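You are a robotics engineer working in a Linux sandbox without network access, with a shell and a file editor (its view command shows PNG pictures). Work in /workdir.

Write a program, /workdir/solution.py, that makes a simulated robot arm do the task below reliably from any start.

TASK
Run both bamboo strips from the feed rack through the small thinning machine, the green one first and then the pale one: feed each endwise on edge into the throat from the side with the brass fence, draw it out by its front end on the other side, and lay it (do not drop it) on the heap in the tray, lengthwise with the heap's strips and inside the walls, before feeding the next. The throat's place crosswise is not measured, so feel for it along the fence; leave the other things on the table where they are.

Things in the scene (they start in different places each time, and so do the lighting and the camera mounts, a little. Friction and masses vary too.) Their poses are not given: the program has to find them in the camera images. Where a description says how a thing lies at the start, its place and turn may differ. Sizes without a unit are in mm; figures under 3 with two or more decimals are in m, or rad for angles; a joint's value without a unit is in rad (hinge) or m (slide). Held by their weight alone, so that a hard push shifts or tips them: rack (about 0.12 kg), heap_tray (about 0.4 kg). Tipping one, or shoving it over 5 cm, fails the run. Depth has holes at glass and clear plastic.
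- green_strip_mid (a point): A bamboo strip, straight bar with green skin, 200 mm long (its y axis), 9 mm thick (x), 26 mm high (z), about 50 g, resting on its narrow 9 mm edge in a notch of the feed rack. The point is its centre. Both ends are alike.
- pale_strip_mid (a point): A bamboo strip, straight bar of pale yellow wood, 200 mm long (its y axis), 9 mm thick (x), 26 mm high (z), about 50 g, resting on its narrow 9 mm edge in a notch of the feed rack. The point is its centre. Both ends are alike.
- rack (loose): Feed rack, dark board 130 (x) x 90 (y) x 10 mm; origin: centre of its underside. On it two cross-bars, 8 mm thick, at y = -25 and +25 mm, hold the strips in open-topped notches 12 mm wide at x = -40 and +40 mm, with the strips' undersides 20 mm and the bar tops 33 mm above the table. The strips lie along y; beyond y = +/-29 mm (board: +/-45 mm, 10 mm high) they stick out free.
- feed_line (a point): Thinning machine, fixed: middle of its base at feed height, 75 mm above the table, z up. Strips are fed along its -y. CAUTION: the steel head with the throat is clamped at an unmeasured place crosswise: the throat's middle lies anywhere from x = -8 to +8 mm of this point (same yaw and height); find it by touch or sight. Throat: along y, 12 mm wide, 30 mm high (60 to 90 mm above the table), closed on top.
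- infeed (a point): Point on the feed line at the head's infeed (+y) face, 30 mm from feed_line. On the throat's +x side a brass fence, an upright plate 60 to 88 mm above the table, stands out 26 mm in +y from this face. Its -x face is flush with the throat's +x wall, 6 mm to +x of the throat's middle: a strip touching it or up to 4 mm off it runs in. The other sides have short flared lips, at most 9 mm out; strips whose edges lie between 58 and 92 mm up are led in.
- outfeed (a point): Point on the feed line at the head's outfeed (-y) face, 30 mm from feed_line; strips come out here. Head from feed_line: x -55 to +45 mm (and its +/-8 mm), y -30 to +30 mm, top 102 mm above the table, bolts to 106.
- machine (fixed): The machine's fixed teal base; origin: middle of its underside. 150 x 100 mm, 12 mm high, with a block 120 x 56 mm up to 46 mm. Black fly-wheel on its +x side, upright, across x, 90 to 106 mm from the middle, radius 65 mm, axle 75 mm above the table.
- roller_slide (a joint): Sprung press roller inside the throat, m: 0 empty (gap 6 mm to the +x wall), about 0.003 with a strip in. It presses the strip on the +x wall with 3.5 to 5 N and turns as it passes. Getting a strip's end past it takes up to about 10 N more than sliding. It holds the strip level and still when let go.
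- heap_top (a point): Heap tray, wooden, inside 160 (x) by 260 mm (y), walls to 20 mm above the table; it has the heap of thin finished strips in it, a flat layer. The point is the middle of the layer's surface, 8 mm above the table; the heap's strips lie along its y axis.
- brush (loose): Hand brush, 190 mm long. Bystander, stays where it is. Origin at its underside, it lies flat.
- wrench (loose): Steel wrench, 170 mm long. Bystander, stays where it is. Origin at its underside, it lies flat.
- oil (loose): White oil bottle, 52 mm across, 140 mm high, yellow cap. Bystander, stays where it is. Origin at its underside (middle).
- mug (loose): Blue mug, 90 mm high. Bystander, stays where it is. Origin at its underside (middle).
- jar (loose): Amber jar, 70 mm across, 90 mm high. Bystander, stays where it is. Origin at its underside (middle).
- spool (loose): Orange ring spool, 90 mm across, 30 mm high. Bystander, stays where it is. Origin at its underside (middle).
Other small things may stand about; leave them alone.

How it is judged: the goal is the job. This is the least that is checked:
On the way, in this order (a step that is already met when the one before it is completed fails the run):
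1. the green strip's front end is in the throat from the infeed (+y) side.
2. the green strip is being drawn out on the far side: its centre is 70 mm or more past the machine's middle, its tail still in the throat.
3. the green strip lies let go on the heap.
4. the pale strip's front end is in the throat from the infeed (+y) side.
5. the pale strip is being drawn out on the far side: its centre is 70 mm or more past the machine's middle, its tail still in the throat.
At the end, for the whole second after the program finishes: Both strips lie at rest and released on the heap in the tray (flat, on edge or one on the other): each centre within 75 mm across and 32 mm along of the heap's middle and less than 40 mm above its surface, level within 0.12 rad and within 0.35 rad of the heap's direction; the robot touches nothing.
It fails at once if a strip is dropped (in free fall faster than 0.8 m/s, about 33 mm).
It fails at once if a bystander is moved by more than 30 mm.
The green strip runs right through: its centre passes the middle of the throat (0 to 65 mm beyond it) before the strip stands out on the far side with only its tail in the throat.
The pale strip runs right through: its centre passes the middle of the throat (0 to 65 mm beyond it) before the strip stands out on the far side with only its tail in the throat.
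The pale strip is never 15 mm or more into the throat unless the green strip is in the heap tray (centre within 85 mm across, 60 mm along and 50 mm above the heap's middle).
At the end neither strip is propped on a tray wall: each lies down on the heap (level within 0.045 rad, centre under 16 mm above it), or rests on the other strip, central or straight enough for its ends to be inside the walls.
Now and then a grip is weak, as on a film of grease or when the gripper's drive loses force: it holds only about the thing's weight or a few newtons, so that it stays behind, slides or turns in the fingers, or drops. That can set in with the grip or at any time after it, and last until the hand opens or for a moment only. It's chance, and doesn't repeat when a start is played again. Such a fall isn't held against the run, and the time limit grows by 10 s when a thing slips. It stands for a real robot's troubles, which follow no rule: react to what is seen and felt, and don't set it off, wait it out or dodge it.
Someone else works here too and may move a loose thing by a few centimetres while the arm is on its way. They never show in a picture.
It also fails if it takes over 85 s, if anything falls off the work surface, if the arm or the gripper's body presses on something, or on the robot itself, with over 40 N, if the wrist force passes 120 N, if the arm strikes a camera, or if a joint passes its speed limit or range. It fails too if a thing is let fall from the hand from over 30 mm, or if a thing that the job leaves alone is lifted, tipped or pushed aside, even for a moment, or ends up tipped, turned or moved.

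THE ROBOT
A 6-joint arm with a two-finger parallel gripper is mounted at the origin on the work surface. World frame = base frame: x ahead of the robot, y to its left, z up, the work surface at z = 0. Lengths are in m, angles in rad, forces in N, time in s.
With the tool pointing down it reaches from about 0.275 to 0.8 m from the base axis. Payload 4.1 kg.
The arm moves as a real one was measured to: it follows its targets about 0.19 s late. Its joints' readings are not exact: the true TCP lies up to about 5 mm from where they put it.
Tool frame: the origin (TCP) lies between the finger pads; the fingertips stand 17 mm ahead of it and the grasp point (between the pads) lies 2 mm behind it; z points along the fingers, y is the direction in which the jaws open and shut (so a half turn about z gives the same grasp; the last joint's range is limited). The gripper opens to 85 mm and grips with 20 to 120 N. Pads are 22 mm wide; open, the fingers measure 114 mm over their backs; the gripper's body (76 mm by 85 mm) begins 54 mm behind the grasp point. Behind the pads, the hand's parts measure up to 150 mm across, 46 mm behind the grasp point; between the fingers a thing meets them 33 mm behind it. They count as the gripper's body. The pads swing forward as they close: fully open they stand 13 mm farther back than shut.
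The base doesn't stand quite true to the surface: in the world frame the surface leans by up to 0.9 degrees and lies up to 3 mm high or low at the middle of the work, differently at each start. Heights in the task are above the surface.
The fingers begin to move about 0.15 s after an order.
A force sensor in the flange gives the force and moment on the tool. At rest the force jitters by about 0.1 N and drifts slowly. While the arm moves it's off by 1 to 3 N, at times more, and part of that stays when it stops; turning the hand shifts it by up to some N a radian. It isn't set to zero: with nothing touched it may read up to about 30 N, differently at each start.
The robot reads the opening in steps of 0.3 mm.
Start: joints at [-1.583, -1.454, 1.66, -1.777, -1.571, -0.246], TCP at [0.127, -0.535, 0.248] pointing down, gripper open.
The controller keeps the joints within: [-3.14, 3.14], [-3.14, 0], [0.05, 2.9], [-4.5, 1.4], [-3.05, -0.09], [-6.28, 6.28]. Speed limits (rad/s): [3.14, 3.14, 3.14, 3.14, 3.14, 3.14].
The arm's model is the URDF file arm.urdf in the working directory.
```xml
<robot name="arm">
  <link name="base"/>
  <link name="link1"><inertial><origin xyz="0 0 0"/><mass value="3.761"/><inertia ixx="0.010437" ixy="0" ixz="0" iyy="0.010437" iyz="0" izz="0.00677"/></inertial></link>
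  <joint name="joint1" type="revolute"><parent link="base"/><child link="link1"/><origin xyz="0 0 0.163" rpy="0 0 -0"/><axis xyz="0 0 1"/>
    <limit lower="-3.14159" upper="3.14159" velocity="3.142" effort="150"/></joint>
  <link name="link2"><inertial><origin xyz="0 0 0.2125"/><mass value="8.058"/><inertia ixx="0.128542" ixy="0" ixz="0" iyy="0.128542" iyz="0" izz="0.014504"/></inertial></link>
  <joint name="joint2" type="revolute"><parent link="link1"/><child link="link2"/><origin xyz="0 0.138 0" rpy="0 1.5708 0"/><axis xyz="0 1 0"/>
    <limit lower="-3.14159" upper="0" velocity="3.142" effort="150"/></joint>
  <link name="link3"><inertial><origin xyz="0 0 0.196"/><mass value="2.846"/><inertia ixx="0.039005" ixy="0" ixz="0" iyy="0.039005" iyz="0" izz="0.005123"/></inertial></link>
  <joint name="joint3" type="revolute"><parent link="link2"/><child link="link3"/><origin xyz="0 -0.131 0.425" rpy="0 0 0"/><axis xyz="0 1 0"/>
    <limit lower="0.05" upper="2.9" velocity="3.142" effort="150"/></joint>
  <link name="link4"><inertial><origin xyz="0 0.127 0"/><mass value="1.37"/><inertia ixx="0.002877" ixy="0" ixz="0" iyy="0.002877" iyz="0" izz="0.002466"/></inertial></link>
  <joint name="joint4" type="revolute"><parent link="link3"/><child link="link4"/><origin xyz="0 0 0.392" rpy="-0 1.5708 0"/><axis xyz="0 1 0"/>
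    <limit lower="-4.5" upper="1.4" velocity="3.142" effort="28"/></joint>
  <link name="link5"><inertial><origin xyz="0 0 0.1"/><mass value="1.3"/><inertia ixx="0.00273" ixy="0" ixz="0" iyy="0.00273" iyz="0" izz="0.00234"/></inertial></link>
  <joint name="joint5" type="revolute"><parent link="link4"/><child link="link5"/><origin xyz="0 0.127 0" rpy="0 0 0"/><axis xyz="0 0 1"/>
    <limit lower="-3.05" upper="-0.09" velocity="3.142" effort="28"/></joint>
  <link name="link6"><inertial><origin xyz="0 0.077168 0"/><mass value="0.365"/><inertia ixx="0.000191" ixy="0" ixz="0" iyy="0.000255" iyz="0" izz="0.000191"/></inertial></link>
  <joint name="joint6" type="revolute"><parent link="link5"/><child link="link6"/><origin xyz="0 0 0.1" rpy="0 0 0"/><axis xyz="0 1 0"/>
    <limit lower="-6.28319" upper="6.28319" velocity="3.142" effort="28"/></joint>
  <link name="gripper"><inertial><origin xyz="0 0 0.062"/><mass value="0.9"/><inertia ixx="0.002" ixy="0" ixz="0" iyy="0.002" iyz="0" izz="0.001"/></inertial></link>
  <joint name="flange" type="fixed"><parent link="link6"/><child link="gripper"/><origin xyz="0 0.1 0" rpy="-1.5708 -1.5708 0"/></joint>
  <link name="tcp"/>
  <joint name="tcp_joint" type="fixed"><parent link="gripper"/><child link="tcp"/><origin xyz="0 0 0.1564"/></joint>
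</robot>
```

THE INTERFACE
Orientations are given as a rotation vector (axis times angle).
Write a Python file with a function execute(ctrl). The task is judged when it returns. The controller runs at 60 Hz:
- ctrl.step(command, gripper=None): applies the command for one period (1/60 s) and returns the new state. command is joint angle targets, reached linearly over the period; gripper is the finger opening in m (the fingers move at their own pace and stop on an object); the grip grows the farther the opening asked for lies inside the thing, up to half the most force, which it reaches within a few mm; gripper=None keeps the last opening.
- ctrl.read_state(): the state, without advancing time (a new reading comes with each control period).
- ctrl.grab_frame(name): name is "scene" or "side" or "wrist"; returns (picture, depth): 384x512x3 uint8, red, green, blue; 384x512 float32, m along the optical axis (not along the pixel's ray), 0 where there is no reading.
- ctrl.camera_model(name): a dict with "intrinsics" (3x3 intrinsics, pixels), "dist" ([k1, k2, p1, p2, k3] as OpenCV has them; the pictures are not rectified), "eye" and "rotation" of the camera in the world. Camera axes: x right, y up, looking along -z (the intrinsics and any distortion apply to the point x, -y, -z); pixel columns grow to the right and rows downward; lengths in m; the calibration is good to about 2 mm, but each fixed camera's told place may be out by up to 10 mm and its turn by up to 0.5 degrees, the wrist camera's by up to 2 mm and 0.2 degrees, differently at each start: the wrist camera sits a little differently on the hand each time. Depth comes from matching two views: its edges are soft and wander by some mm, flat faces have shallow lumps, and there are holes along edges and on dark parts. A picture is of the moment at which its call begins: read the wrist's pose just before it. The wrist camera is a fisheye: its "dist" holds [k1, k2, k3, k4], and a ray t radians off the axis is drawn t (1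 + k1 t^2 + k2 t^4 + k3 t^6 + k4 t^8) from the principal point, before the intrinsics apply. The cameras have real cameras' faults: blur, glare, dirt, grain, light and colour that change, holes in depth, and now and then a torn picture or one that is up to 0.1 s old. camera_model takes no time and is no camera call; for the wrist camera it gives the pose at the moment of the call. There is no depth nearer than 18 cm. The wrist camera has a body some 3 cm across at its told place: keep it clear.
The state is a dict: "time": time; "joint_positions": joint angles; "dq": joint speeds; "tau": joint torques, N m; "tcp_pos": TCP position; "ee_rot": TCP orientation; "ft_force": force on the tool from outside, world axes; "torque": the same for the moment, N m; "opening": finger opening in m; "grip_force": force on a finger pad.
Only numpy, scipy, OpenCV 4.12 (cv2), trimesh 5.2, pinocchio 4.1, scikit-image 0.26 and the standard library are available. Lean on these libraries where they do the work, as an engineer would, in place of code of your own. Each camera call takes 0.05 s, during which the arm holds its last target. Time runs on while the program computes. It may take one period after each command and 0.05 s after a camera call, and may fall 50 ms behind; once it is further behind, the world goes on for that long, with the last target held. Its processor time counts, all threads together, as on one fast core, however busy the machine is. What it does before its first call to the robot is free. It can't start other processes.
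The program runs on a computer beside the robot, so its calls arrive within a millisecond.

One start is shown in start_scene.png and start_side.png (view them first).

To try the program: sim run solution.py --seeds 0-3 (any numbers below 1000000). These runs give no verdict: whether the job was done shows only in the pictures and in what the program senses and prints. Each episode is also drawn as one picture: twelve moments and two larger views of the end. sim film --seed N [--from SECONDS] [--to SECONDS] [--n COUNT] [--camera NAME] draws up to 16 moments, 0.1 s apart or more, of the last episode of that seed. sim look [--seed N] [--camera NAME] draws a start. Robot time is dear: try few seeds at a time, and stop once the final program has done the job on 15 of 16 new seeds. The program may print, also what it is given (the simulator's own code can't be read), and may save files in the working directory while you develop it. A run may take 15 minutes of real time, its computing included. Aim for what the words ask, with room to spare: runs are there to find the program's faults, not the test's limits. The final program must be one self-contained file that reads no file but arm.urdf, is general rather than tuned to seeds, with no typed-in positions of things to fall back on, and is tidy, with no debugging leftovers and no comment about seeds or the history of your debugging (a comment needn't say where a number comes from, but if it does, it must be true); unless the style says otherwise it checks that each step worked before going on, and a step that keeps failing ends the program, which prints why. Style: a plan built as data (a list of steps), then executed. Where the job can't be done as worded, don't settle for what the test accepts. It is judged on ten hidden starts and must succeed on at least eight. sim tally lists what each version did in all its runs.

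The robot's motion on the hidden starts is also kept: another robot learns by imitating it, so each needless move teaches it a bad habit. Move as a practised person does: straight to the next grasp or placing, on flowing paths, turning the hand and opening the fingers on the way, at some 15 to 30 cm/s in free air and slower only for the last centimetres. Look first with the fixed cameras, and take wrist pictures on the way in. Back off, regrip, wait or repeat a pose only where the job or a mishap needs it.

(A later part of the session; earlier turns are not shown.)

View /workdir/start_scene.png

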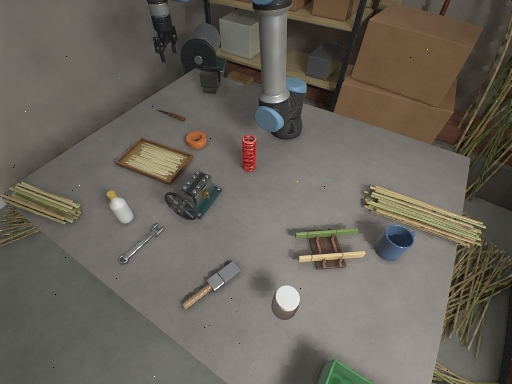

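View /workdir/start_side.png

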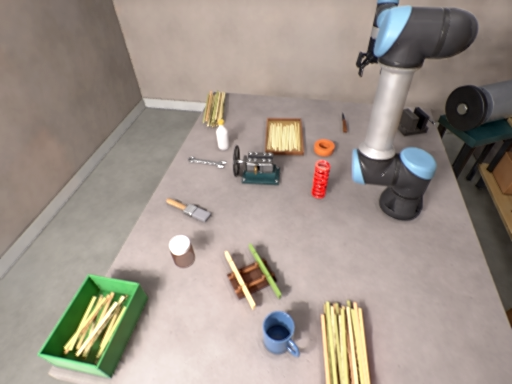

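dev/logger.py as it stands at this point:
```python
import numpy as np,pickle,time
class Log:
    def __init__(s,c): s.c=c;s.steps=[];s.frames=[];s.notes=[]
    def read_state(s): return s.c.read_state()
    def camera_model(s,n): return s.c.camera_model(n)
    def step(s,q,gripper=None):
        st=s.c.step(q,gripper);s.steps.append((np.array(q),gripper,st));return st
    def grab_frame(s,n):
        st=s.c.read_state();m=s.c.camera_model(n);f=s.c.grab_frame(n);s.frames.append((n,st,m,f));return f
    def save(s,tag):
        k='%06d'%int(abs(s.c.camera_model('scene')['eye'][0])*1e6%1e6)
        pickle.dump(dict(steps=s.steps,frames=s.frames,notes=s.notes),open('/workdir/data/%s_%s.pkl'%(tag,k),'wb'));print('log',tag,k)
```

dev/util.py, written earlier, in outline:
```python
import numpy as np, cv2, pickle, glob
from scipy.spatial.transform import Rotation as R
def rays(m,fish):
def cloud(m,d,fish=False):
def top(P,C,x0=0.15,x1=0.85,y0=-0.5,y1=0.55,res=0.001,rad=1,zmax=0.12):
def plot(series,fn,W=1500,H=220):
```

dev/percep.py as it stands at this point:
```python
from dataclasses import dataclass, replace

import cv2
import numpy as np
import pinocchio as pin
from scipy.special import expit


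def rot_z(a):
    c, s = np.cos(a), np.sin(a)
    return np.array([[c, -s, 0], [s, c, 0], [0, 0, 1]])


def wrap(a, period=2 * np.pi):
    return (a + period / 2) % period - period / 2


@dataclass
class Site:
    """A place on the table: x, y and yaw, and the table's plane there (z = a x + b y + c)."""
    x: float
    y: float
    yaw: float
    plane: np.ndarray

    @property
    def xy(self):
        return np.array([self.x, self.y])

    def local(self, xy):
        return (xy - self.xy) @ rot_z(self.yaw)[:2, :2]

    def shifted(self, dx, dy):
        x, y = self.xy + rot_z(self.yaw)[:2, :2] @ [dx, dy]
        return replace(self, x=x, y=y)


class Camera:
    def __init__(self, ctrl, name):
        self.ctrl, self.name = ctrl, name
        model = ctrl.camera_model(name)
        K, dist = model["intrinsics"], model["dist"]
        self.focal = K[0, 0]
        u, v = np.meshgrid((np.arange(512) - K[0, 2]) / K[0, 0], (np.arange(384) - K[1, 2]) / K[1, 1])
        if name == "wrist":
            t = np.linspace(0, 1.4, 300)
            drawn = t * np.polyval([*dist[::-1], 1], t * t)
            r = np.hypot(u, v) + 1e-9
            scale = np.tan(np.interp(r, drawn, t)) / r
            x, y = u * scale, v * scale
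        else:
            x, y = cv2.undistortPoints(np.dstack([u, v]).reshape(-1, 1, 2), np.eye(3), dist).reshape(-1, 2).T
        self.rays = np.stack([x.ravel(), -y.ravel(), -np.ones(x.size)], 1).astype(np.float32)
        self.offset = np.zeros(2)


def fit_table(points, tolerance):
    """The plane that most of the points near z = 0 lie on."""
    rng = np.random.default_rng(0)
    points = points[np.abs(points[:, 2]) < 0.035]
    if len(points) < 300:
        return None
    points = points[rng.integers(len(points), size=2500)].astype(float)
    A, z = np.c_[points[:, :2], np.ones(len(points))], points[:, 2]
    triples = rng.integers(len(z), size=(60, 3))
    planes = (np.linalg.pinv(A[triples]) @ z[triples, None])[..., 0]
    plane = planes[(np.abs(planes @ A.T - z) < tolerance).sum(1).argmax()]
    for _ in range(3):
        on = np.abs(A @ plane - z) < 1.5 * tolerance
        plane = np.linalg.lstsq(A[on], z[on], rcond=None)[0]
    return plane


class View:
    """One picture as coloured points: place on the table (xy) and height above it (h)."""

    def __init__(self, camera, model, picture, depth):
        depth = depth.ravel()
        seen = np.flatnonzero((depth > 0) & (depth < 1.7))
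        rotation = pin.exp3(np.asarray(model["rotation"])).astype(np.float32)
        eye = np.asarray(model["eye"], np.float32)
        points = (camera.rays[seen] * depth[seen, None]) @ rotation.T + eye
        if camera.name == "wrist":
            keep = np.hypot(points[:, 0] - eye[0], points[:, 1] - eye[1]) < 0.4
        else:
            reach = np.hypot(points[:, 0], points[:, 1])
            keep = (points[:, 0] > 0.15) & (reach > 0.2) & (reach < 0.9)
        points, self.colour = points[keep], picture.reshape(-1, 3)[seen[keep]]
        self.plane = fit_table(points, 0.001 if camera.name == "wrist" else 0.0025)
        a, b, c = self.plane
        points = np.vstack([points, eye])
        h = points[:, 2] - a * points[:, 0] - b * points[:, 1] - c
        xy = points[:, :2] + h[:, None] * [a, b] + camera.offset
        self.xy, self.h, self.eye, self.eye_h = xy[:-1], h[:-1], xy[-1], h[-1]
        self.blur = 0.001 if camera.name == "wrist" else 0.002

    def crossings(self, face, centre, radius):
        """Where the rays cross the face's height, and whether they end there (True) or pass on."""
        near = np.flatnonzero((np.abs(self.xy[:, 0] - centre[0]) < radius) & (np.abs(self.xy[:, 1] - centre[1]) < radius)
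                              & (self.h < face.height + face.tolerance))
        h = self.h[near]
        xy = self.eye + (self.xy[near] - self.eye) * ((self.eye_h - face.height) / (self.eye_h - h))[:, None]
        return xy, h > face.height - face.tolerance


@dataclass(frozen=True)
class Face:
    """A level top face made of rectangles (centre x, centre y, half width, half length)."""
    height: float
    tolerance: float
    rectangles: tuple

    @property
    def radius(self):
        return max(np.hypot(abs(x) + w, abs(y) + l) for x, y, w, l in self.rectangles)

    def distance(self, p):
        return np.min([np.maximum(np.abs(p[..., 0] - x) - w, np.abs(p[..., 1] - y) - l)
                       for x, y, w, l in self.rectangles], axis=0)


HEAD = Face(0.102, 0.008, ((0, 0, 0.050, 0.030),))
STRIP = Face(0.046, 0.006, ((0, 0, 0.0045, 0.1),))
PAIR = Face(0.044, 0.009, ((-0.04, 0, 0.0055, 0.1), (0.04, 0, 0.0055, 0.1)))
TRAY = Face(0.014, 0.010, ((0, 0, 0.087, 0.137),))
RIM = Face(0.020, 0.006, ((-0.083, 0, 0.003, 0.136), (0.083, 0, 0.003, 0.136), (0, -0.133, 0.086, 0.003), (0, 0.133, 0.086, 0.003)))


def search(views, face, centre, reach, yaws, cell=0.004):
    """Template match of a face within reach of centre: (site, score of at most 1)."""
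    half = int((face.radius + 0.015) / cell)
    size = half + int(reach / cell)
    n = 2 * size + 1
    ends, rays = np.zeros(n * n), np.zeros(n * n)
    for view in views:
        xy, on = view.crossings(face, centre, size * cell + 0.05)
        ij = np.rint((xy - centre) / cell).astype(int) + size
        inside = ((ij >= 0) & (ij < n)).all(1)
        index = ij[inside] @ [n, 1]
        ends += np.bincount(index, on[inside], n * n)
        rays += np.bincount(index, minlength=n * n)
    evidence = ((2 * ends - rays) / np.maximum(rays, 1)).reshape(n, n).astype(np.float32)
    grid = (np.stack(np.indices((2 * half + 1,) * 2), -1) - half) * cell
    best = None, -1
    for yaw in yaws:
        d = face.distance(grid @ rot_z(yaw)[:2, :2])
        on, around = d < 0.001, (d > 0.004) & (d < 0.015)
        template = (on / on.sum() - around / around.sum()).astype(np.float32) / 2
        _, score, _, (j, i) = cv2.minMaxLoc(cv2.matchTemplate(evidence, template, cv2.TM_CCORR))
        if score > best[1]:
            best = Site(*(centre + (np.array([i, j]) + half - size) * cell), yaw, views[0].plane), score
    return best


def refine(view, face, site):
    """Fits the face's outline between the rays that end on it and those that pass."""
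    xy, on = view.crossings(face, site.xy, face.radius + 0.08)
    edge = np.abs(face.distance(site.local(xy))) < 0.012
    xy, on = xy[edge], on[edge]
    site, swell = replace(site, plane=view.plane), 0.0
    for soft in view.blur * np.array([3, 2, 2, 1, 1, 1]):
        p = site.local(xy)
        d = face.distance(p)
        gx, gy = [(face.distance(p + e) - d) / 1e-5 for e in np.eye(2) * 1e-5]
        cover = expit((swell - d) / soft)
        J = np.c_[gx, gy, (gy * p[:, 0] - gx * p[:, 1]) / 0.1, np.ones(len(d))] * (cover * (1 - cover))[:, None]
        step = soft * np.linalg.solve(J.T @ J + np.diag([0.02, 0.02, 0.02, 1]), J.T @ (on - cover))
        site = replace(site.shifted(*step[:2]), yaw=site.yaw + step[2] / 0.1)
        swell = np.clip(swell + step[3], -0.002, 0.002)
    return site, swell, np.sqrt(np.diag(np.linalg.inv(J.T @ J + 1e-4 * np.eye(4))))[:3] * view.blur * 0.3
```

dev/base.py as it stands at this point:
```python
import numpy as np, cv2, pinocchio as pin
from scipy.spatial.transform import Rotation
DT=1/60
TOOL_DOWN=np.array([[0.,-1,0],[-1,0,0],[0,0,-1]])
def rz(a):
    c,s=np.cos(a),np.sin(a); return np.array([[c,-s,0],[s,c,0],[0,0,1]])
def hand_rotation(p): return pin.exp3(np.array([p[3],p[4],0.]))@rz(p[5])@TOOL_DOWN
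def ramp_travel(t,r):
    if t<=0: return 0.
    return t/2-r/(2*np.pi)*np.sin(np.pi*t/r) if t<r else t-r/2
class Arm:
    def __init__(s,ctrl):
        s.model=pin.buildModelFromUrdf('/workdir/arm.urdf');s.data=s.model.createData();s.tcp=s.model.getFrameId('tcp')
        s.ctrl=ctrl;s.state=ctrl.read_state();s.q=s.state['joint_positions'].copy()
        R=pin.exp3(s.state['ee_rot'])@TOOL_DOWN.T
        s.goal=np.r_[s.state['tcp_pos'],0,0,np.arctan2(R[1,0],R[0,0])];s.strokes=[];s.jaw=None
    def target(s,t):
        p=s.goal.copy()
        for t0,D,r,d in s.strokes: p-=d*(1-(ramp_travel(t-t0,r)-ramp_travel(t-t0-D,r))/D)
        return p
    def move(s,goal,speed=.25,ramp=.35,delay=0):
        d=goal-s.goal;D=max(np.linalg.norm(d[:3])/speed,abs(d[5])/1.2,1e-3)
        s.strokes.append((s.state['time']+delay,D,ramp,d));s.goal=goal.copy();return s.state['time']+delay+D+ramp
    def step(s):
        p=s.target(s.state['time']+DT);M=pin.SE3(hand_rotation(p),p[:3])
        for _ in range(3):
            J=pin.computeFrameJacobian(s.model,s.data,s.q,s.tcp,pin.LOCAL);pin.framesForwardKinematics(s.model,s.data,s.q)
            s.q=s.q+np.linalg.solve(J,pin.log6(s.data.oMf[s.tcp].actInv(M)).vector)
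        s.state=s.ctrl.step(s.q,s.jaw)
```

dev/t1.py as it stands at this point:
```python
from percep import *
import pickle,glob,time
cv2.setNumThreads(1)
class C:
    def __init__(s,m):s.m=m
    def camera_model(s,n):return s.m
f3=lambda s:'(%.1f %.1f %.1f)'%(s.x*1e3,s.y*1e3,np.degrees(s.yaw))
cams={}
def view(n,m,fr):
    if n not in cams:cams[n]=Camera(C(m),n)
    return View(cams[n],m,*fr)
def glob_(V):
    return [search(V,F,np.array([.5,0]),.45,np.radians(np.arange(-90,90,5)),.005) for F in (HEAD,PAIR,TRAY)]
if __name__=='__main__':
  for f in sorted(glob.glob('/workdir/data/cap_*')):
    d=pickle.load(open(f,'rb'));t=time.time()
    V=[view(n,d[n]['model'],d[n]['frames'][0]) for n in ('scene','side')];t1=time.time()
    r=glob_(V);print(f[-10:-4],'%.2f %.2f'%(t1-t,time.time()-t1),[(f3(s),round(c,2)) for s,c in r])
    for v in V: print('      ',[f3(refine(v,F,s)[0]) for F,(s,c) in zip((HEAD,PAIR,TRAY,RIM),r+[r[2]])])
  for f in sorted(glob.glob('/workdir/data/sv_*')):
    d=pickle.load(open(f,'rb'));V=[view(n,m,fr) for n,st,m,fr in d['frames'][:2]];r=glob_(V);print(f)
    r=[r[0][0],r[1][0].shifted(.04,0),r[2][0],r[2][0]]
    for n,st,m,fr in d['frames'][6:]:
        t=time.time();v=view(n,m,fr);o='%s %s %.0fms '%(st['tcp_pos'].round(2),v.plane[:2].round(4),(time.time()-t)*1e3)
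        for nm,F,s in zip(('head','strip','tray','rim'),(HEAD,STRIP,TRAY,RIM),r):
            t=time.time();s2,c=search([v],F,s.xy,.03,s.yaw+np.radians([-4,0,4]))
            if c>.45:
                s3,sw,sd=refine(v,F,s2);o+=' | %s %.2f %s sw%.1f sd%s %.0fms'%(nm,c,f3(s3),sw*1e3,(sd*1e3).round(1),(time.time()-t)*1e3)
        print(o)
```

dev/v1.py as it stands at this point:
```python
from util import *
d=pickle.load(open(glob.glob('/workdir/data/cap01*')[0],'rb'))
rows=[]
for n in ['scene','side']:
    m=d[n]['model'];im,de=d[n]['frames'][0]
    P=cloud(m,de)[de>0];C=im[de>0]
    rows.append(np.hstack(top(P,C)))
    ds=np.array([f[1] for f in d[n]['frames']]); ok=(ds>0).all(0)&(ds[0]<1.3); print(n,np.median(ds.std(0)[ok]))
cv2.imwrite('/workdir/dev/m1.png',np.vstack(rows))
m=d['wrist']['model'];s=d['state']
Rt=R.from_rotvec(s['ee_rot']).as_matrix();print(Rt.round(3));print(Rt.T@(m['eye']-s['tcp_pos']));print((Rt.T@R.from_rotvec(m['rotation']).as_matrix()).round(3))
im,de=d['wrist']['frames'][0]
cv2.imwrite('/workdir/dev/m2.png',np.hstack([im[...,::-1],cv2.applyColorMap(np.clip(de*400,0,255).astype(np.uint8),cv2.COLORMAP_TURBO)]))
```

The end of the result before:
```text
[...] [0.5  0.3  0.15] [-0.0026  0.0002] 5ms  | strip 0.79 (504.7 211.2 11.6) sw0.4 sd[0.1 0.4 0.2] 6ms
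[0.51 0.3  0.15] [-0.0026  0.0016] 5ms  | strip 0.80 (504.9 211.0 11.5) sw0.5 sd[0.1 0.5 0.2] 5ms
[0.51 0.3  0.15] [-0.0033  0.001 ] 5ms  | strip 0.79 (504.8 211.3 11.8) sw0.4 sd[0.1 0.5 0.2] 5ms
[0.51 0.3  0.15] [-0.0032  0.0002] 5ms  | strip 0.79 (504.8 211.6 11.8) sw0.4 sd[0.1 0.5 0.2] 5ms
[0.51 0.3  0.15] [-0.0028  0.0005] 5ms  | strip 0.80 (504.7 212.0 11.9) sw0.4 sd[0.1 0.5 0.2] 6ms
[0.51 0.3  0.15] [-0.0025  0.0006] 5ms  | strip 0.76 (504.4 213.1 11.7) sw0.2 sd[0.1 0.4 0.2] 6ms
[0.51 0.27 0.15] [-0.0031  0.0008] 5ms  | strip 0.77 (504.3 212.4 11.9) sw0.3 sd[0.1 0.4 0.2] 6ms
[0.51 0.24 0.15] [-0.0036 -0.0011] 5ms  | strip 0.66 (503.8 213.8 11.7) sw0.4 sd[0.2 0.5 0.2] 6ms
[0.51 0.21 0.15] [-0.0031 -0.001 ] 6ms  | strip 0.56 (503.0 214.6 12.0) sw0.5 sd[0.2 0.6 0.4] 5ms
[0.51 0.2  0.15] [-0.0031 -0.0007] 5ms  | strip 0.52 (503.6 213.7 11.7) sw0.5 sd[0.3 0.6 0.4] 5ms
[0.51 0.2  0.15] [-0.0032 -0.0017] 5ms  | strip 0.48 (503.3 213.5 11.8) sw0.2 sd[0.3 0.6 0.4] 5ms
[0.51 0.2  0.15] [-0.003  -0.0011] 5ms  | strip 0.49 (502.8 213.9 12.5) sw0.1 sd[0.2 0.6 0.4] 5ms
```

```bash
cd /workdir/dev; python - <<'E'
s=open('percep.py').read()
s=s.replace("""    for _ in range(3):
        on = np.abs(A @ plane - z) < 1.5 * tolerance""","""    for _ in range(6):
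        on = np.abs(A @ plane - z) < 2.2 * tolerance""").replace("size=2500","size=4000")
s=s.replace("    return site, swell, np.sqrt(np.diag(np.linalg.inv(J.T @ J + 1e-4 * np.eye(4))))[:3] * view.blur * 0.3\n","    return site\n")
open('percep.py','w').write(s)
E
cat > nominal.py <<'E'
from percep import *
DT=1/60
TOOL_DOWN=np.array([[0.,-1,0],[-1,0,0],[0,0,-1]])
def hand_rotation(p): return pin.exp3(np.array([p[3],p[4],0.]))@rot_z(p[5])@TOOL_DOWN
def pose(site,dx,dy,h):
    a,b,c=site.plane;x,y=site.shifted(dx,dy).xy
    return np.array([x-a*h,y-b*h,a*x+b*y+c+h,b,-a,site.yaw])
def ramp_travel(t,r):
    if t<=0: return 0.
    return t/2-r/(2*np.pi)*np.sin(np.pi*t/r) if t<r else t-r/2
class Mishap(Exception):pass
class Arm:
    def __init__(s,ctrl):
        s.model=pin.buildModelFromUrdf('/workdir/arm.urdf');s.data=s.model.createData();s.tcp=s.model.getFrameId('tcp')
        s.ctrl=ctrl;s.state=ctrl.read_state();s.q=s.state['joint_positions'].copy()
        R=pin.exp3(s.state['ee_rot'])@TOOL_DOWN.T
        s.goal=np.r_[s.state['tcp_pos'],0,0,np.arctan2(R[1,0],R[0,0])];s.strokes=[];s.jaw=None;s.hist=[];s.free=0
    @property
    def now(s):return s.state['time']
    @property
    def end(s):return max([t+D+r for t,D,r,d in s.strokes],default=s.now)
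    def target(s,t):
        p=s.goal.copy()
        for t0,D,r,d in s.strokes: p-=d*(1-(ramp_travel(t-t0,r)-ramp_travel(t-t0-D,r))/D)
        return p
    def move(s,goal,speed=.25,ramp=.3,early=0):
        d=goal-s.goal;D=max(np.linalg.norm(d[:3])/speed,abs(d[5])/1.2,1e-3)
        t0=max(s.now,s.free-ramp/2-early)
        s.strokes.append((t0,D,ramp,d));s.goal=goal.copy();s.free=t0+D+ramp/2
    def nudge(s,d,T=.3):
        s.strokes.append((s.now,T/2,T/2,d));s.goal=s.goal+d
    def stop(s,at=None):
        s.goal=s.target(s.now);s.strokes=[];s.free=0
        s.nudge(np.r_[(s.state['tcp_pos'] if at is None else at)-s.goal[:3],0,0,0],.05)
    def step(s):
        s.state=s.ctrl.read_state()
        s.strokes=[k for k in s.strokes if sum(k[:3])>s.now]
        p=s.target(s.now+DT);M=pin.SE3(hand_rotation(p),p[:3])
        for _ in range(3):
            J=pin.computeFrameJacobian(s.model,s.data,s.q,s.tcp,pin.LOCAL);pin.framesForwardKinematics(s.model,s.data,s.q)
            s.q=s.q+np.linalg.solve(J,pin.log6(s.data.oMf[s.tcp].actInv(M)).vector)
        s.state=s.ctrl.step(s.q,s.jaw);s.hist.append(np.r_[s.state['ft_force'],s.state['torque']])
    def wrench(s,n=3):return np.mean(s.hist[-n:],0)
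    def run(s,until=None,extra=0,limit=25):
        z=s.wrench(6) if s.hist else None
        e=s.end
        while s.now<max(e,s.end if s.strokes else 0)+extra:
            s.step()
            if z is not None and np.linalg.norm((s.wrench()-z)[:3])>limit:
                s.stop();s.run(extra=.4,limit=1e3);raise Mishap('force')
            if until and until():return True
        return False
class Track:
    def __init__(s,site):s.site=site;s.seen=[]
    def add(s,site):
        s.seen.append(site);S=s.seen
        if len(S)>2 and np.linalg.norm(S[-1].xy-S[-2].xy)<.004 and np.linalg.norm(S[-1].xy-s.site.xy)>.006: S=s.seen=S[-2:]
        S=S[-5:];x,y,yaw=np.median([[k.x,k.y,k.yaw] for k in S],0)
        a,b,z=np.median([[*k.plane[:2],k.plane@[x,y,1]] for k in S],0)
        s.site=Site(x,y,yaw,np.array([a,b,z-a*x-b*y]))
f3=lambda s:'(%.1f %.1f %.1f)'%(s.x*1e3,s.y*1e3,np.degrees(s.yaw))
def execute(c):
    cv2.setNumThreads(1)
    a=Arm(c);cams={n:Camera(c,n) for n in('scene','side','wrist')}
    def note(*x):print('%.2f'%a.now,*x)
    def look(n):
        m=c.camera_model(n);return View(cams[n],m,*c.grab_frame(n))
    V=[look('scene'),look('side')];yaws=np.radians(np.arange(-90,90,5))
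    head,pair,tray=[refine(V[0],F,search(V[:1],F,np.array([.5,0]),.45,yaws,.005)[0]) for F in(HEAD,PAIR,TRAY)]
    S=[pair.shifted(x,0) for x in(-.04,.04)]
    def gr(s):
        k=(STRIP.distance(s.local(V[0].xy))<.004)&(V[0].h>.03);r,g,b=V[0].colour[k].mean(0);return (g-r)/(g+r)
    S.sort(key=gr,reverse=True);note([gr(s) for s in S],f3(head),f3(pair),f3(tray))
    head,tray,S=Track(head),Track(tray),[Track(s) for s in S]
    a.state=c.read_state();a.step();last=[0]
    def watch(T):
        if a.now<last[0]+.18:return
        p=a.state['tcp_pos']
        L=[(n,t,F,m) for n,t,F,m in T if np.linalg.norm(t.site.xy-p[:2])<.22 and p[2]>F.height+.085]
        if not L:return
        last[0]=a.now;v=look('wrist')
        for n,t,F,m in L:
            s,sc=search([v],F,t.site.xy,.036,t.site.yaw+np.radians([-5,0,5]))
            if sc>m:t.add(refine(v,F,s));note('  ',n,round(sc,2),f3(t.seen[-1]),t.seen[-1].plane[:2].round(4),round(t.seen[-1].plane@[*t.site.xy,1],4))
    G=.008;ST=.062
    def close():
        a.jaw=0;a.run(lambda:a.state['grip_force']>15,extra=.8);a.run(extra=.05);note('grip',a.state['opening'],a.state['grip_force'])
    def opn():
        a.jaw=.032;a.run(lambda:a.state['opening']>.012,extra=.6)
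    for i,t in enumerate(S):
        a.jaw=.032
        g=pose(t.site,0,ST,.21)
        via=pose(head.site,np.clip(head.site.local(g[:2])[0],-.06,.03),-.12,.22);via[5]=(a.goal[5]+g[5])/2
        a.move(via,.28,.6);a.move(g,.28,.6);a.move(pose(t.site,0,ST,.075),.2,.5,early=.1);a.move(pose(t.site,0,ST,.033+G),.08,.25)
        def f():
            watch([('head',head,HEAD,.8),('tray',tray,TRAY,.75),('strip',t,STRIP,.55)])
            d=pose(t.site,0,ST,.033+G)-a.goal
            if abs(d).max()>1e-6:a.nudge(d,.4)
        a.run(f,limit=12);note('at strip',f3(t.site),f3(head.site));close()
        M=head.site.shifted(.005,0);L=ST+.1;H=.075+G
        fy=M.local(t.site.shifted(0,-.1).xy)[1]
        back=max(0,.078-fy)
        a.move(pose(t.site,0,ST+back,H),.15,.3)
        a.move(pose(M,-.0035,.08+L,H),.2,.4);a.move(pose(M,-.0035,.047+L,H),.08,.3)
        a.run(limit=12);look('scene');look('side');look('wrist');a.run(extra=.2)
        z=a.wrench(8);a.move(pose(M,.008,.047+L,H),.012,.1)
        hit=a.run(lambda:abs(a.wrench(2)[5]-z[5])>.08)
        x=M.local(a.state['tcp_pos'][:2]+M.plane[:2]*H)[0];a.stop();note('fence',hit,x)
        if not hit:raise Mishap('fence')
        x-=.0007
        a.move(pose(M,x,.02+L,H),.04,.2);a.move(pose(M,x,-.015+L,H),.06,.2);a.move(pose(M,x,.074,H),.1,.3);a.run(extra=.1,limit=30);note('pushed')
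        opn()
        a.move(pose(M,x,.070,H+.056),.2,.3);a.move(pose(M,x,-.056,H+.056),.25,.3);a.move(pose(M,x,-.06,H),.15,.3);a.run(limit=12);close()
        sf=(.074-ST)+.06
        a.move(pose(M,x,-.045-.1-sf,H),.13,.3);note('pull')
        X=(-.03,.03)[i]
        a.move(pose(tray.site,X,-sf,.021+G+.022),.2,.4);a.move(pose(tray.site,X,-sf,.021+G+.003),.06,.25);a.run(limit=30)
        a.run(extra=.1);z=a.wrench(5);a.move(pose(tray.site,X,-sf,.021+G-.004),.01,.1)
        hit=a.run(lambda:a.wrench(2)[2]-z[2]>2);a.stop();note('down',hit,a.state['tcp_pos'][2]-pose(tray.site,X,-sf,.021+G)[2])
        opn();a.move(pose(tray.site,X,-sf,.12),.25,.3)
    a.run(extra=.2);look('wrist');look('scene');look('side')
E
cat > run.py <<'E'
import sys,traceback;sys.path.insert(0,'/workdir/dev');sys.path.insert(0,'/workdir')
from logger import Log
import nominal as S
def execute(c):
    c=Log(c)
    try:S.execute(c)
    except Exception:traceback.print_exc(file=sys.stdout)
    c.save('r')
E
cd ..; sim run dev/run.py --seeds 0-1 --film
```

```text
seed 0: ran (32.76 s, 0.12 s of it while the program computed)
  peaks (forces smoothed over 0.04 s; joint_speed as a share of its limit): {'wrist_N': 23.67, 'joint_speed': 0.39}
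  printed:
    0.00 [np.float64(0.05076819388470902), np.float64(-0.019914666118336477)] (501.8 -43.7 4.5) (588.1 224.8 -43.2) (479.8 -324.7 3.1)
    2.10    tray 0.87 (494.9 -327.0 3.1) [0.0069 0.0008] 0.0033
    2.28    tray 0.95 (494.8 -327.5 2.8) [0.0077 0.0011] 0.0031
    2.47    tray 0.97 (494.4 -328.2 3.0) [0.0081 0.0014] 0.0032
    2.65    tray 0.97 (494.1 -329.1 3.1) [0.0088 0.0021] 0.0031
    3.02    head 0.9 (512.9 -51.0 5.6) [0.0102 0.0034] 0.0042
    3.20    head 0.94 (511.7 -51.2 5.4) [0.0097 0.0036] 0.0041
    3.38    head 0.88 (512.9 -51.0 5.7) [0.0104 0.0045] 0.0042
    3.57    head 0.89 (514.2 -49.7 5.0) [0.0107 0.0048] 0.0043
    3.93    strip 0.61 (628.7 198.5 -42.2) [0.0106 0.0056] 0.0069
    4.12    strip 0.74 (627.9 197.7 -41.7) [0.0109 0.0057] 0.0069
    4.30    strip 0.75 (628.6 198.5 -41.9) [0.011  0.0063] 0.007
    4.48    strip 0.66 (634.0 205.1 -41.9) [0.0107 0.0062] 0.0069
    5.10 at strip (628.7 198.5 -41.9) (512.9 -51.0 5.5)
    5.48 grip 0.0077 60.99883675575256
    8.05 fence True -0.0010954843584512059
    10.40 pushed
    12.45 grip 0.0077 60.63389718532562
    12.45 pull
    15.50 down True 0.001571593994162672
    16.85    tray 0.8 (493.3 -326.8 2.9) [0.0069 0.0008] 0.0027
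    17.03    tray 0.89 (493.4 -327.5 2.9) [0.0082 0.0013] 0.0029
    17.22    tray 0.96 (493.7 -328.4 3.0) [0.0088 0.0011] 0.003
    17.40    tray 0.95 (494.4 -329.4 3.1) [0.0089 0.0015] 0.0032
    17.77    head 0.92 (511.6 -51.4 5.5) [0.0097 0.0026] 0.0042
    17.95    head 0.91 (512.0 -51.4 6.1) [0.01   0.0035] 0.0045
    18.13    head 0.9 (512.7 -50.3 5.4) [0.0104 0.0044] 0.0046
    18.32    head 0.86 (513.1 -49.2 5.5) [0.0106 0.0046] 0.0046
    18.68    strip 0.63 (568.6 251.1 -42.7) [0.0107 0.0061] 0.007
    18.87    strip 0.68 (569.2 251.8 -42.7) [0.0113 0.0068] 0.0072
    19.05    strip 0.77 (570.5 252.4 -43.1) [0.0106 0.0069] 0.0072
    19.23    strip 0.78 (571.2 254.4 -43.0) [0.0107 0.0069] 0.0072
    19.97 at strip (569.8 252.1 -42.9) (512.7 -50.3 5.5)
    20.35 grip 0.0077 60.16239881515503
    22.83 fence True -0.0005521323178825287
    25.18 pushed
    27.22 grip 0.0077 59.14422333240509
    27.22 pull
    30.17 down True 0.001765504785377299
    log r 919740
seed 1: ran (31.1 s, 0.22 s of it while the program computed)
  peaks (forces smoothed over 0.04 s; joint_speed as a share of its limit): {'wrist_N': 30.13, 'joint_speed': 0.23}
  printed:
    0.00 [np.float64(0.08982585922275863), np.float64(-0.029405227810793817)] (518.9 34.9 -4.7) (463.7 206.7 11.1) (537.6 -205.7 10.6)
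    2.03    tray 0.78 (540.6 -203.5 10.9) [-0.0078 -0.0077] 0.0018
    2.22    tray 0.86 (541.6 -204.6 11.0) [-0.0072 -0.0072] 0.0021
    2.40    tray 0.96 (542.8 -205.7 10.9) [-0.0063 -0.0072] 0.0022
    2.58    tray 0.97 (543.9 -206.3 10.8) [-0.0055 -0.0058] 0.0025
    2.77    tray 0.96 (543.8 -206.8 10.9) [-0.0049 -0.0052] 0.0025
    2.95    tray 0.98 (544.1 -208.0 10.6) [-0.0047 -0.0042] 0.0026
    3.13    head 0.91 (518.2 33.1 -4.0) [-0.004  -0.0034] 0.0018
    3.32    head 0.92 (518.6 34.6 -4.6) [-0.0039 -0.0026] 0.0019
    3.50    head 0.92 (519.0 34.8 -4.4) [-0.0033 -0.0018] 0.0018
    3.68    head 0.9 (519.1 34.9 -4.0) [-0.0033 -0.0012] 0.0018
    3.68    strip 0.59 (503.5 212.0 12.2) [-0.0033 -0.0012] 0.0017
    3.87    strip 0.75 (503.7 213.4 11.9) [-0.0033 -0.0005] 0.0017
    4.05    strip 0.76 (503.8 213.2 12.0) [-0.0033 -0.0003] 0.0018
    4.23    strip 0.74 (503.4 214.4 11.7) [-0.0033 -0.0004] 0.0018
    4.90 at strip (503.6 213.3 11.9) (518.8 34.7 -4.2)
    5.27 grip 0.0077 60.832858085632324
    7.17 fence True -0.0007172933661435592
    9.52 pushed
    11.55 grip 0.0077 58.65265488624573
    11.55 pull
    14.37 down True 0.0015726620271089078
    15.72    tray 0.77 (541.9 -206.0 11.0) [-0.0061 -0.0064] 0.0021
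    15.90    tray 0.94 (542.4 -206.5 10.7) [-0.0055 -0.0059] 0.0023
    16.08    tray 0.96 (543.7 -206.9 10.9) [-0.0055 -0.0059] 0.0023
    16.27    tray 0.96 (544.4 -207.6 11.1) [-0.0048 -0.0047] 0.0025
    16.63    head 0.93 (517.0 34.0 -4.0) [-0.0038 -0.0028] 0.0022
    16.82    head 0.92 (517.1 34.9 -3.8) [-0.0035 -0.0021] 0.0022
    17.00    head 0.89 (517.0 34.8 -4.2) [-0.003  -0.0018] 0.0023
    17.18    strip 0.68 (425.8 202.0 11.8) [-0.0032 -0.0005] 0.0024
    17.37    strip 0.78 (425.5 204.2 11.5) [-0.0036  0.0001] 0.0024
    17.55    strip 0.79 (425.4 204.8 11.4) [-0.0033  0.0001] 0.0025
    18.28 at strip (425.5 204.2 11.5) (517.1 34.8 -4.0)
    18.67 grip 0.0077 60.461883544921875
    21.12 fence True 0.0010422989533051938
    23.47 pushed
    25.50 grip 0.0077 59.53072249889374
    25.50 pull
    28.42 down True 0.0014763111353245026
    log r 933248
seed 0 drawn, picture: /workdir/pics/film_18_0.png
seed 1 drawn, picture: /workdir/pics/film_18_1.png
2 run
```

```bash
cd /workdir/dev; cat > pl.py <<'E'
from util import *
import sys
d=pickle.load(open(glob.glob('/workdir/data/r_%s*.pkl'%sys.argv[1])[0],'rb'));t0,t1=map(float,sys.argv[2:4])
S=[s for s in d['steps'] if t0<=s[2]['time']<=t1];t=np.array([s[2]['time'] for s in S]);g=lambda k:np.array([s[2][k] for s in S])
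plot([('F',t,g('ft_force')-g('ft_force')[0]),('T',t,g('torque')-g('torque')[0]),('v',t,np.gradient(g('tcp_pos'),t,axis=0)),('z',t,g('tcp_pos')[:,2]),('open',t,g('opening')),('gf',t,g('grip_force'))],'/workdir/dev/m1.png',W=1800)
E
python pl.py 933248 4 29
```

View /workdir/dev/m1.png

View /workdir/pics/film_18_0.png

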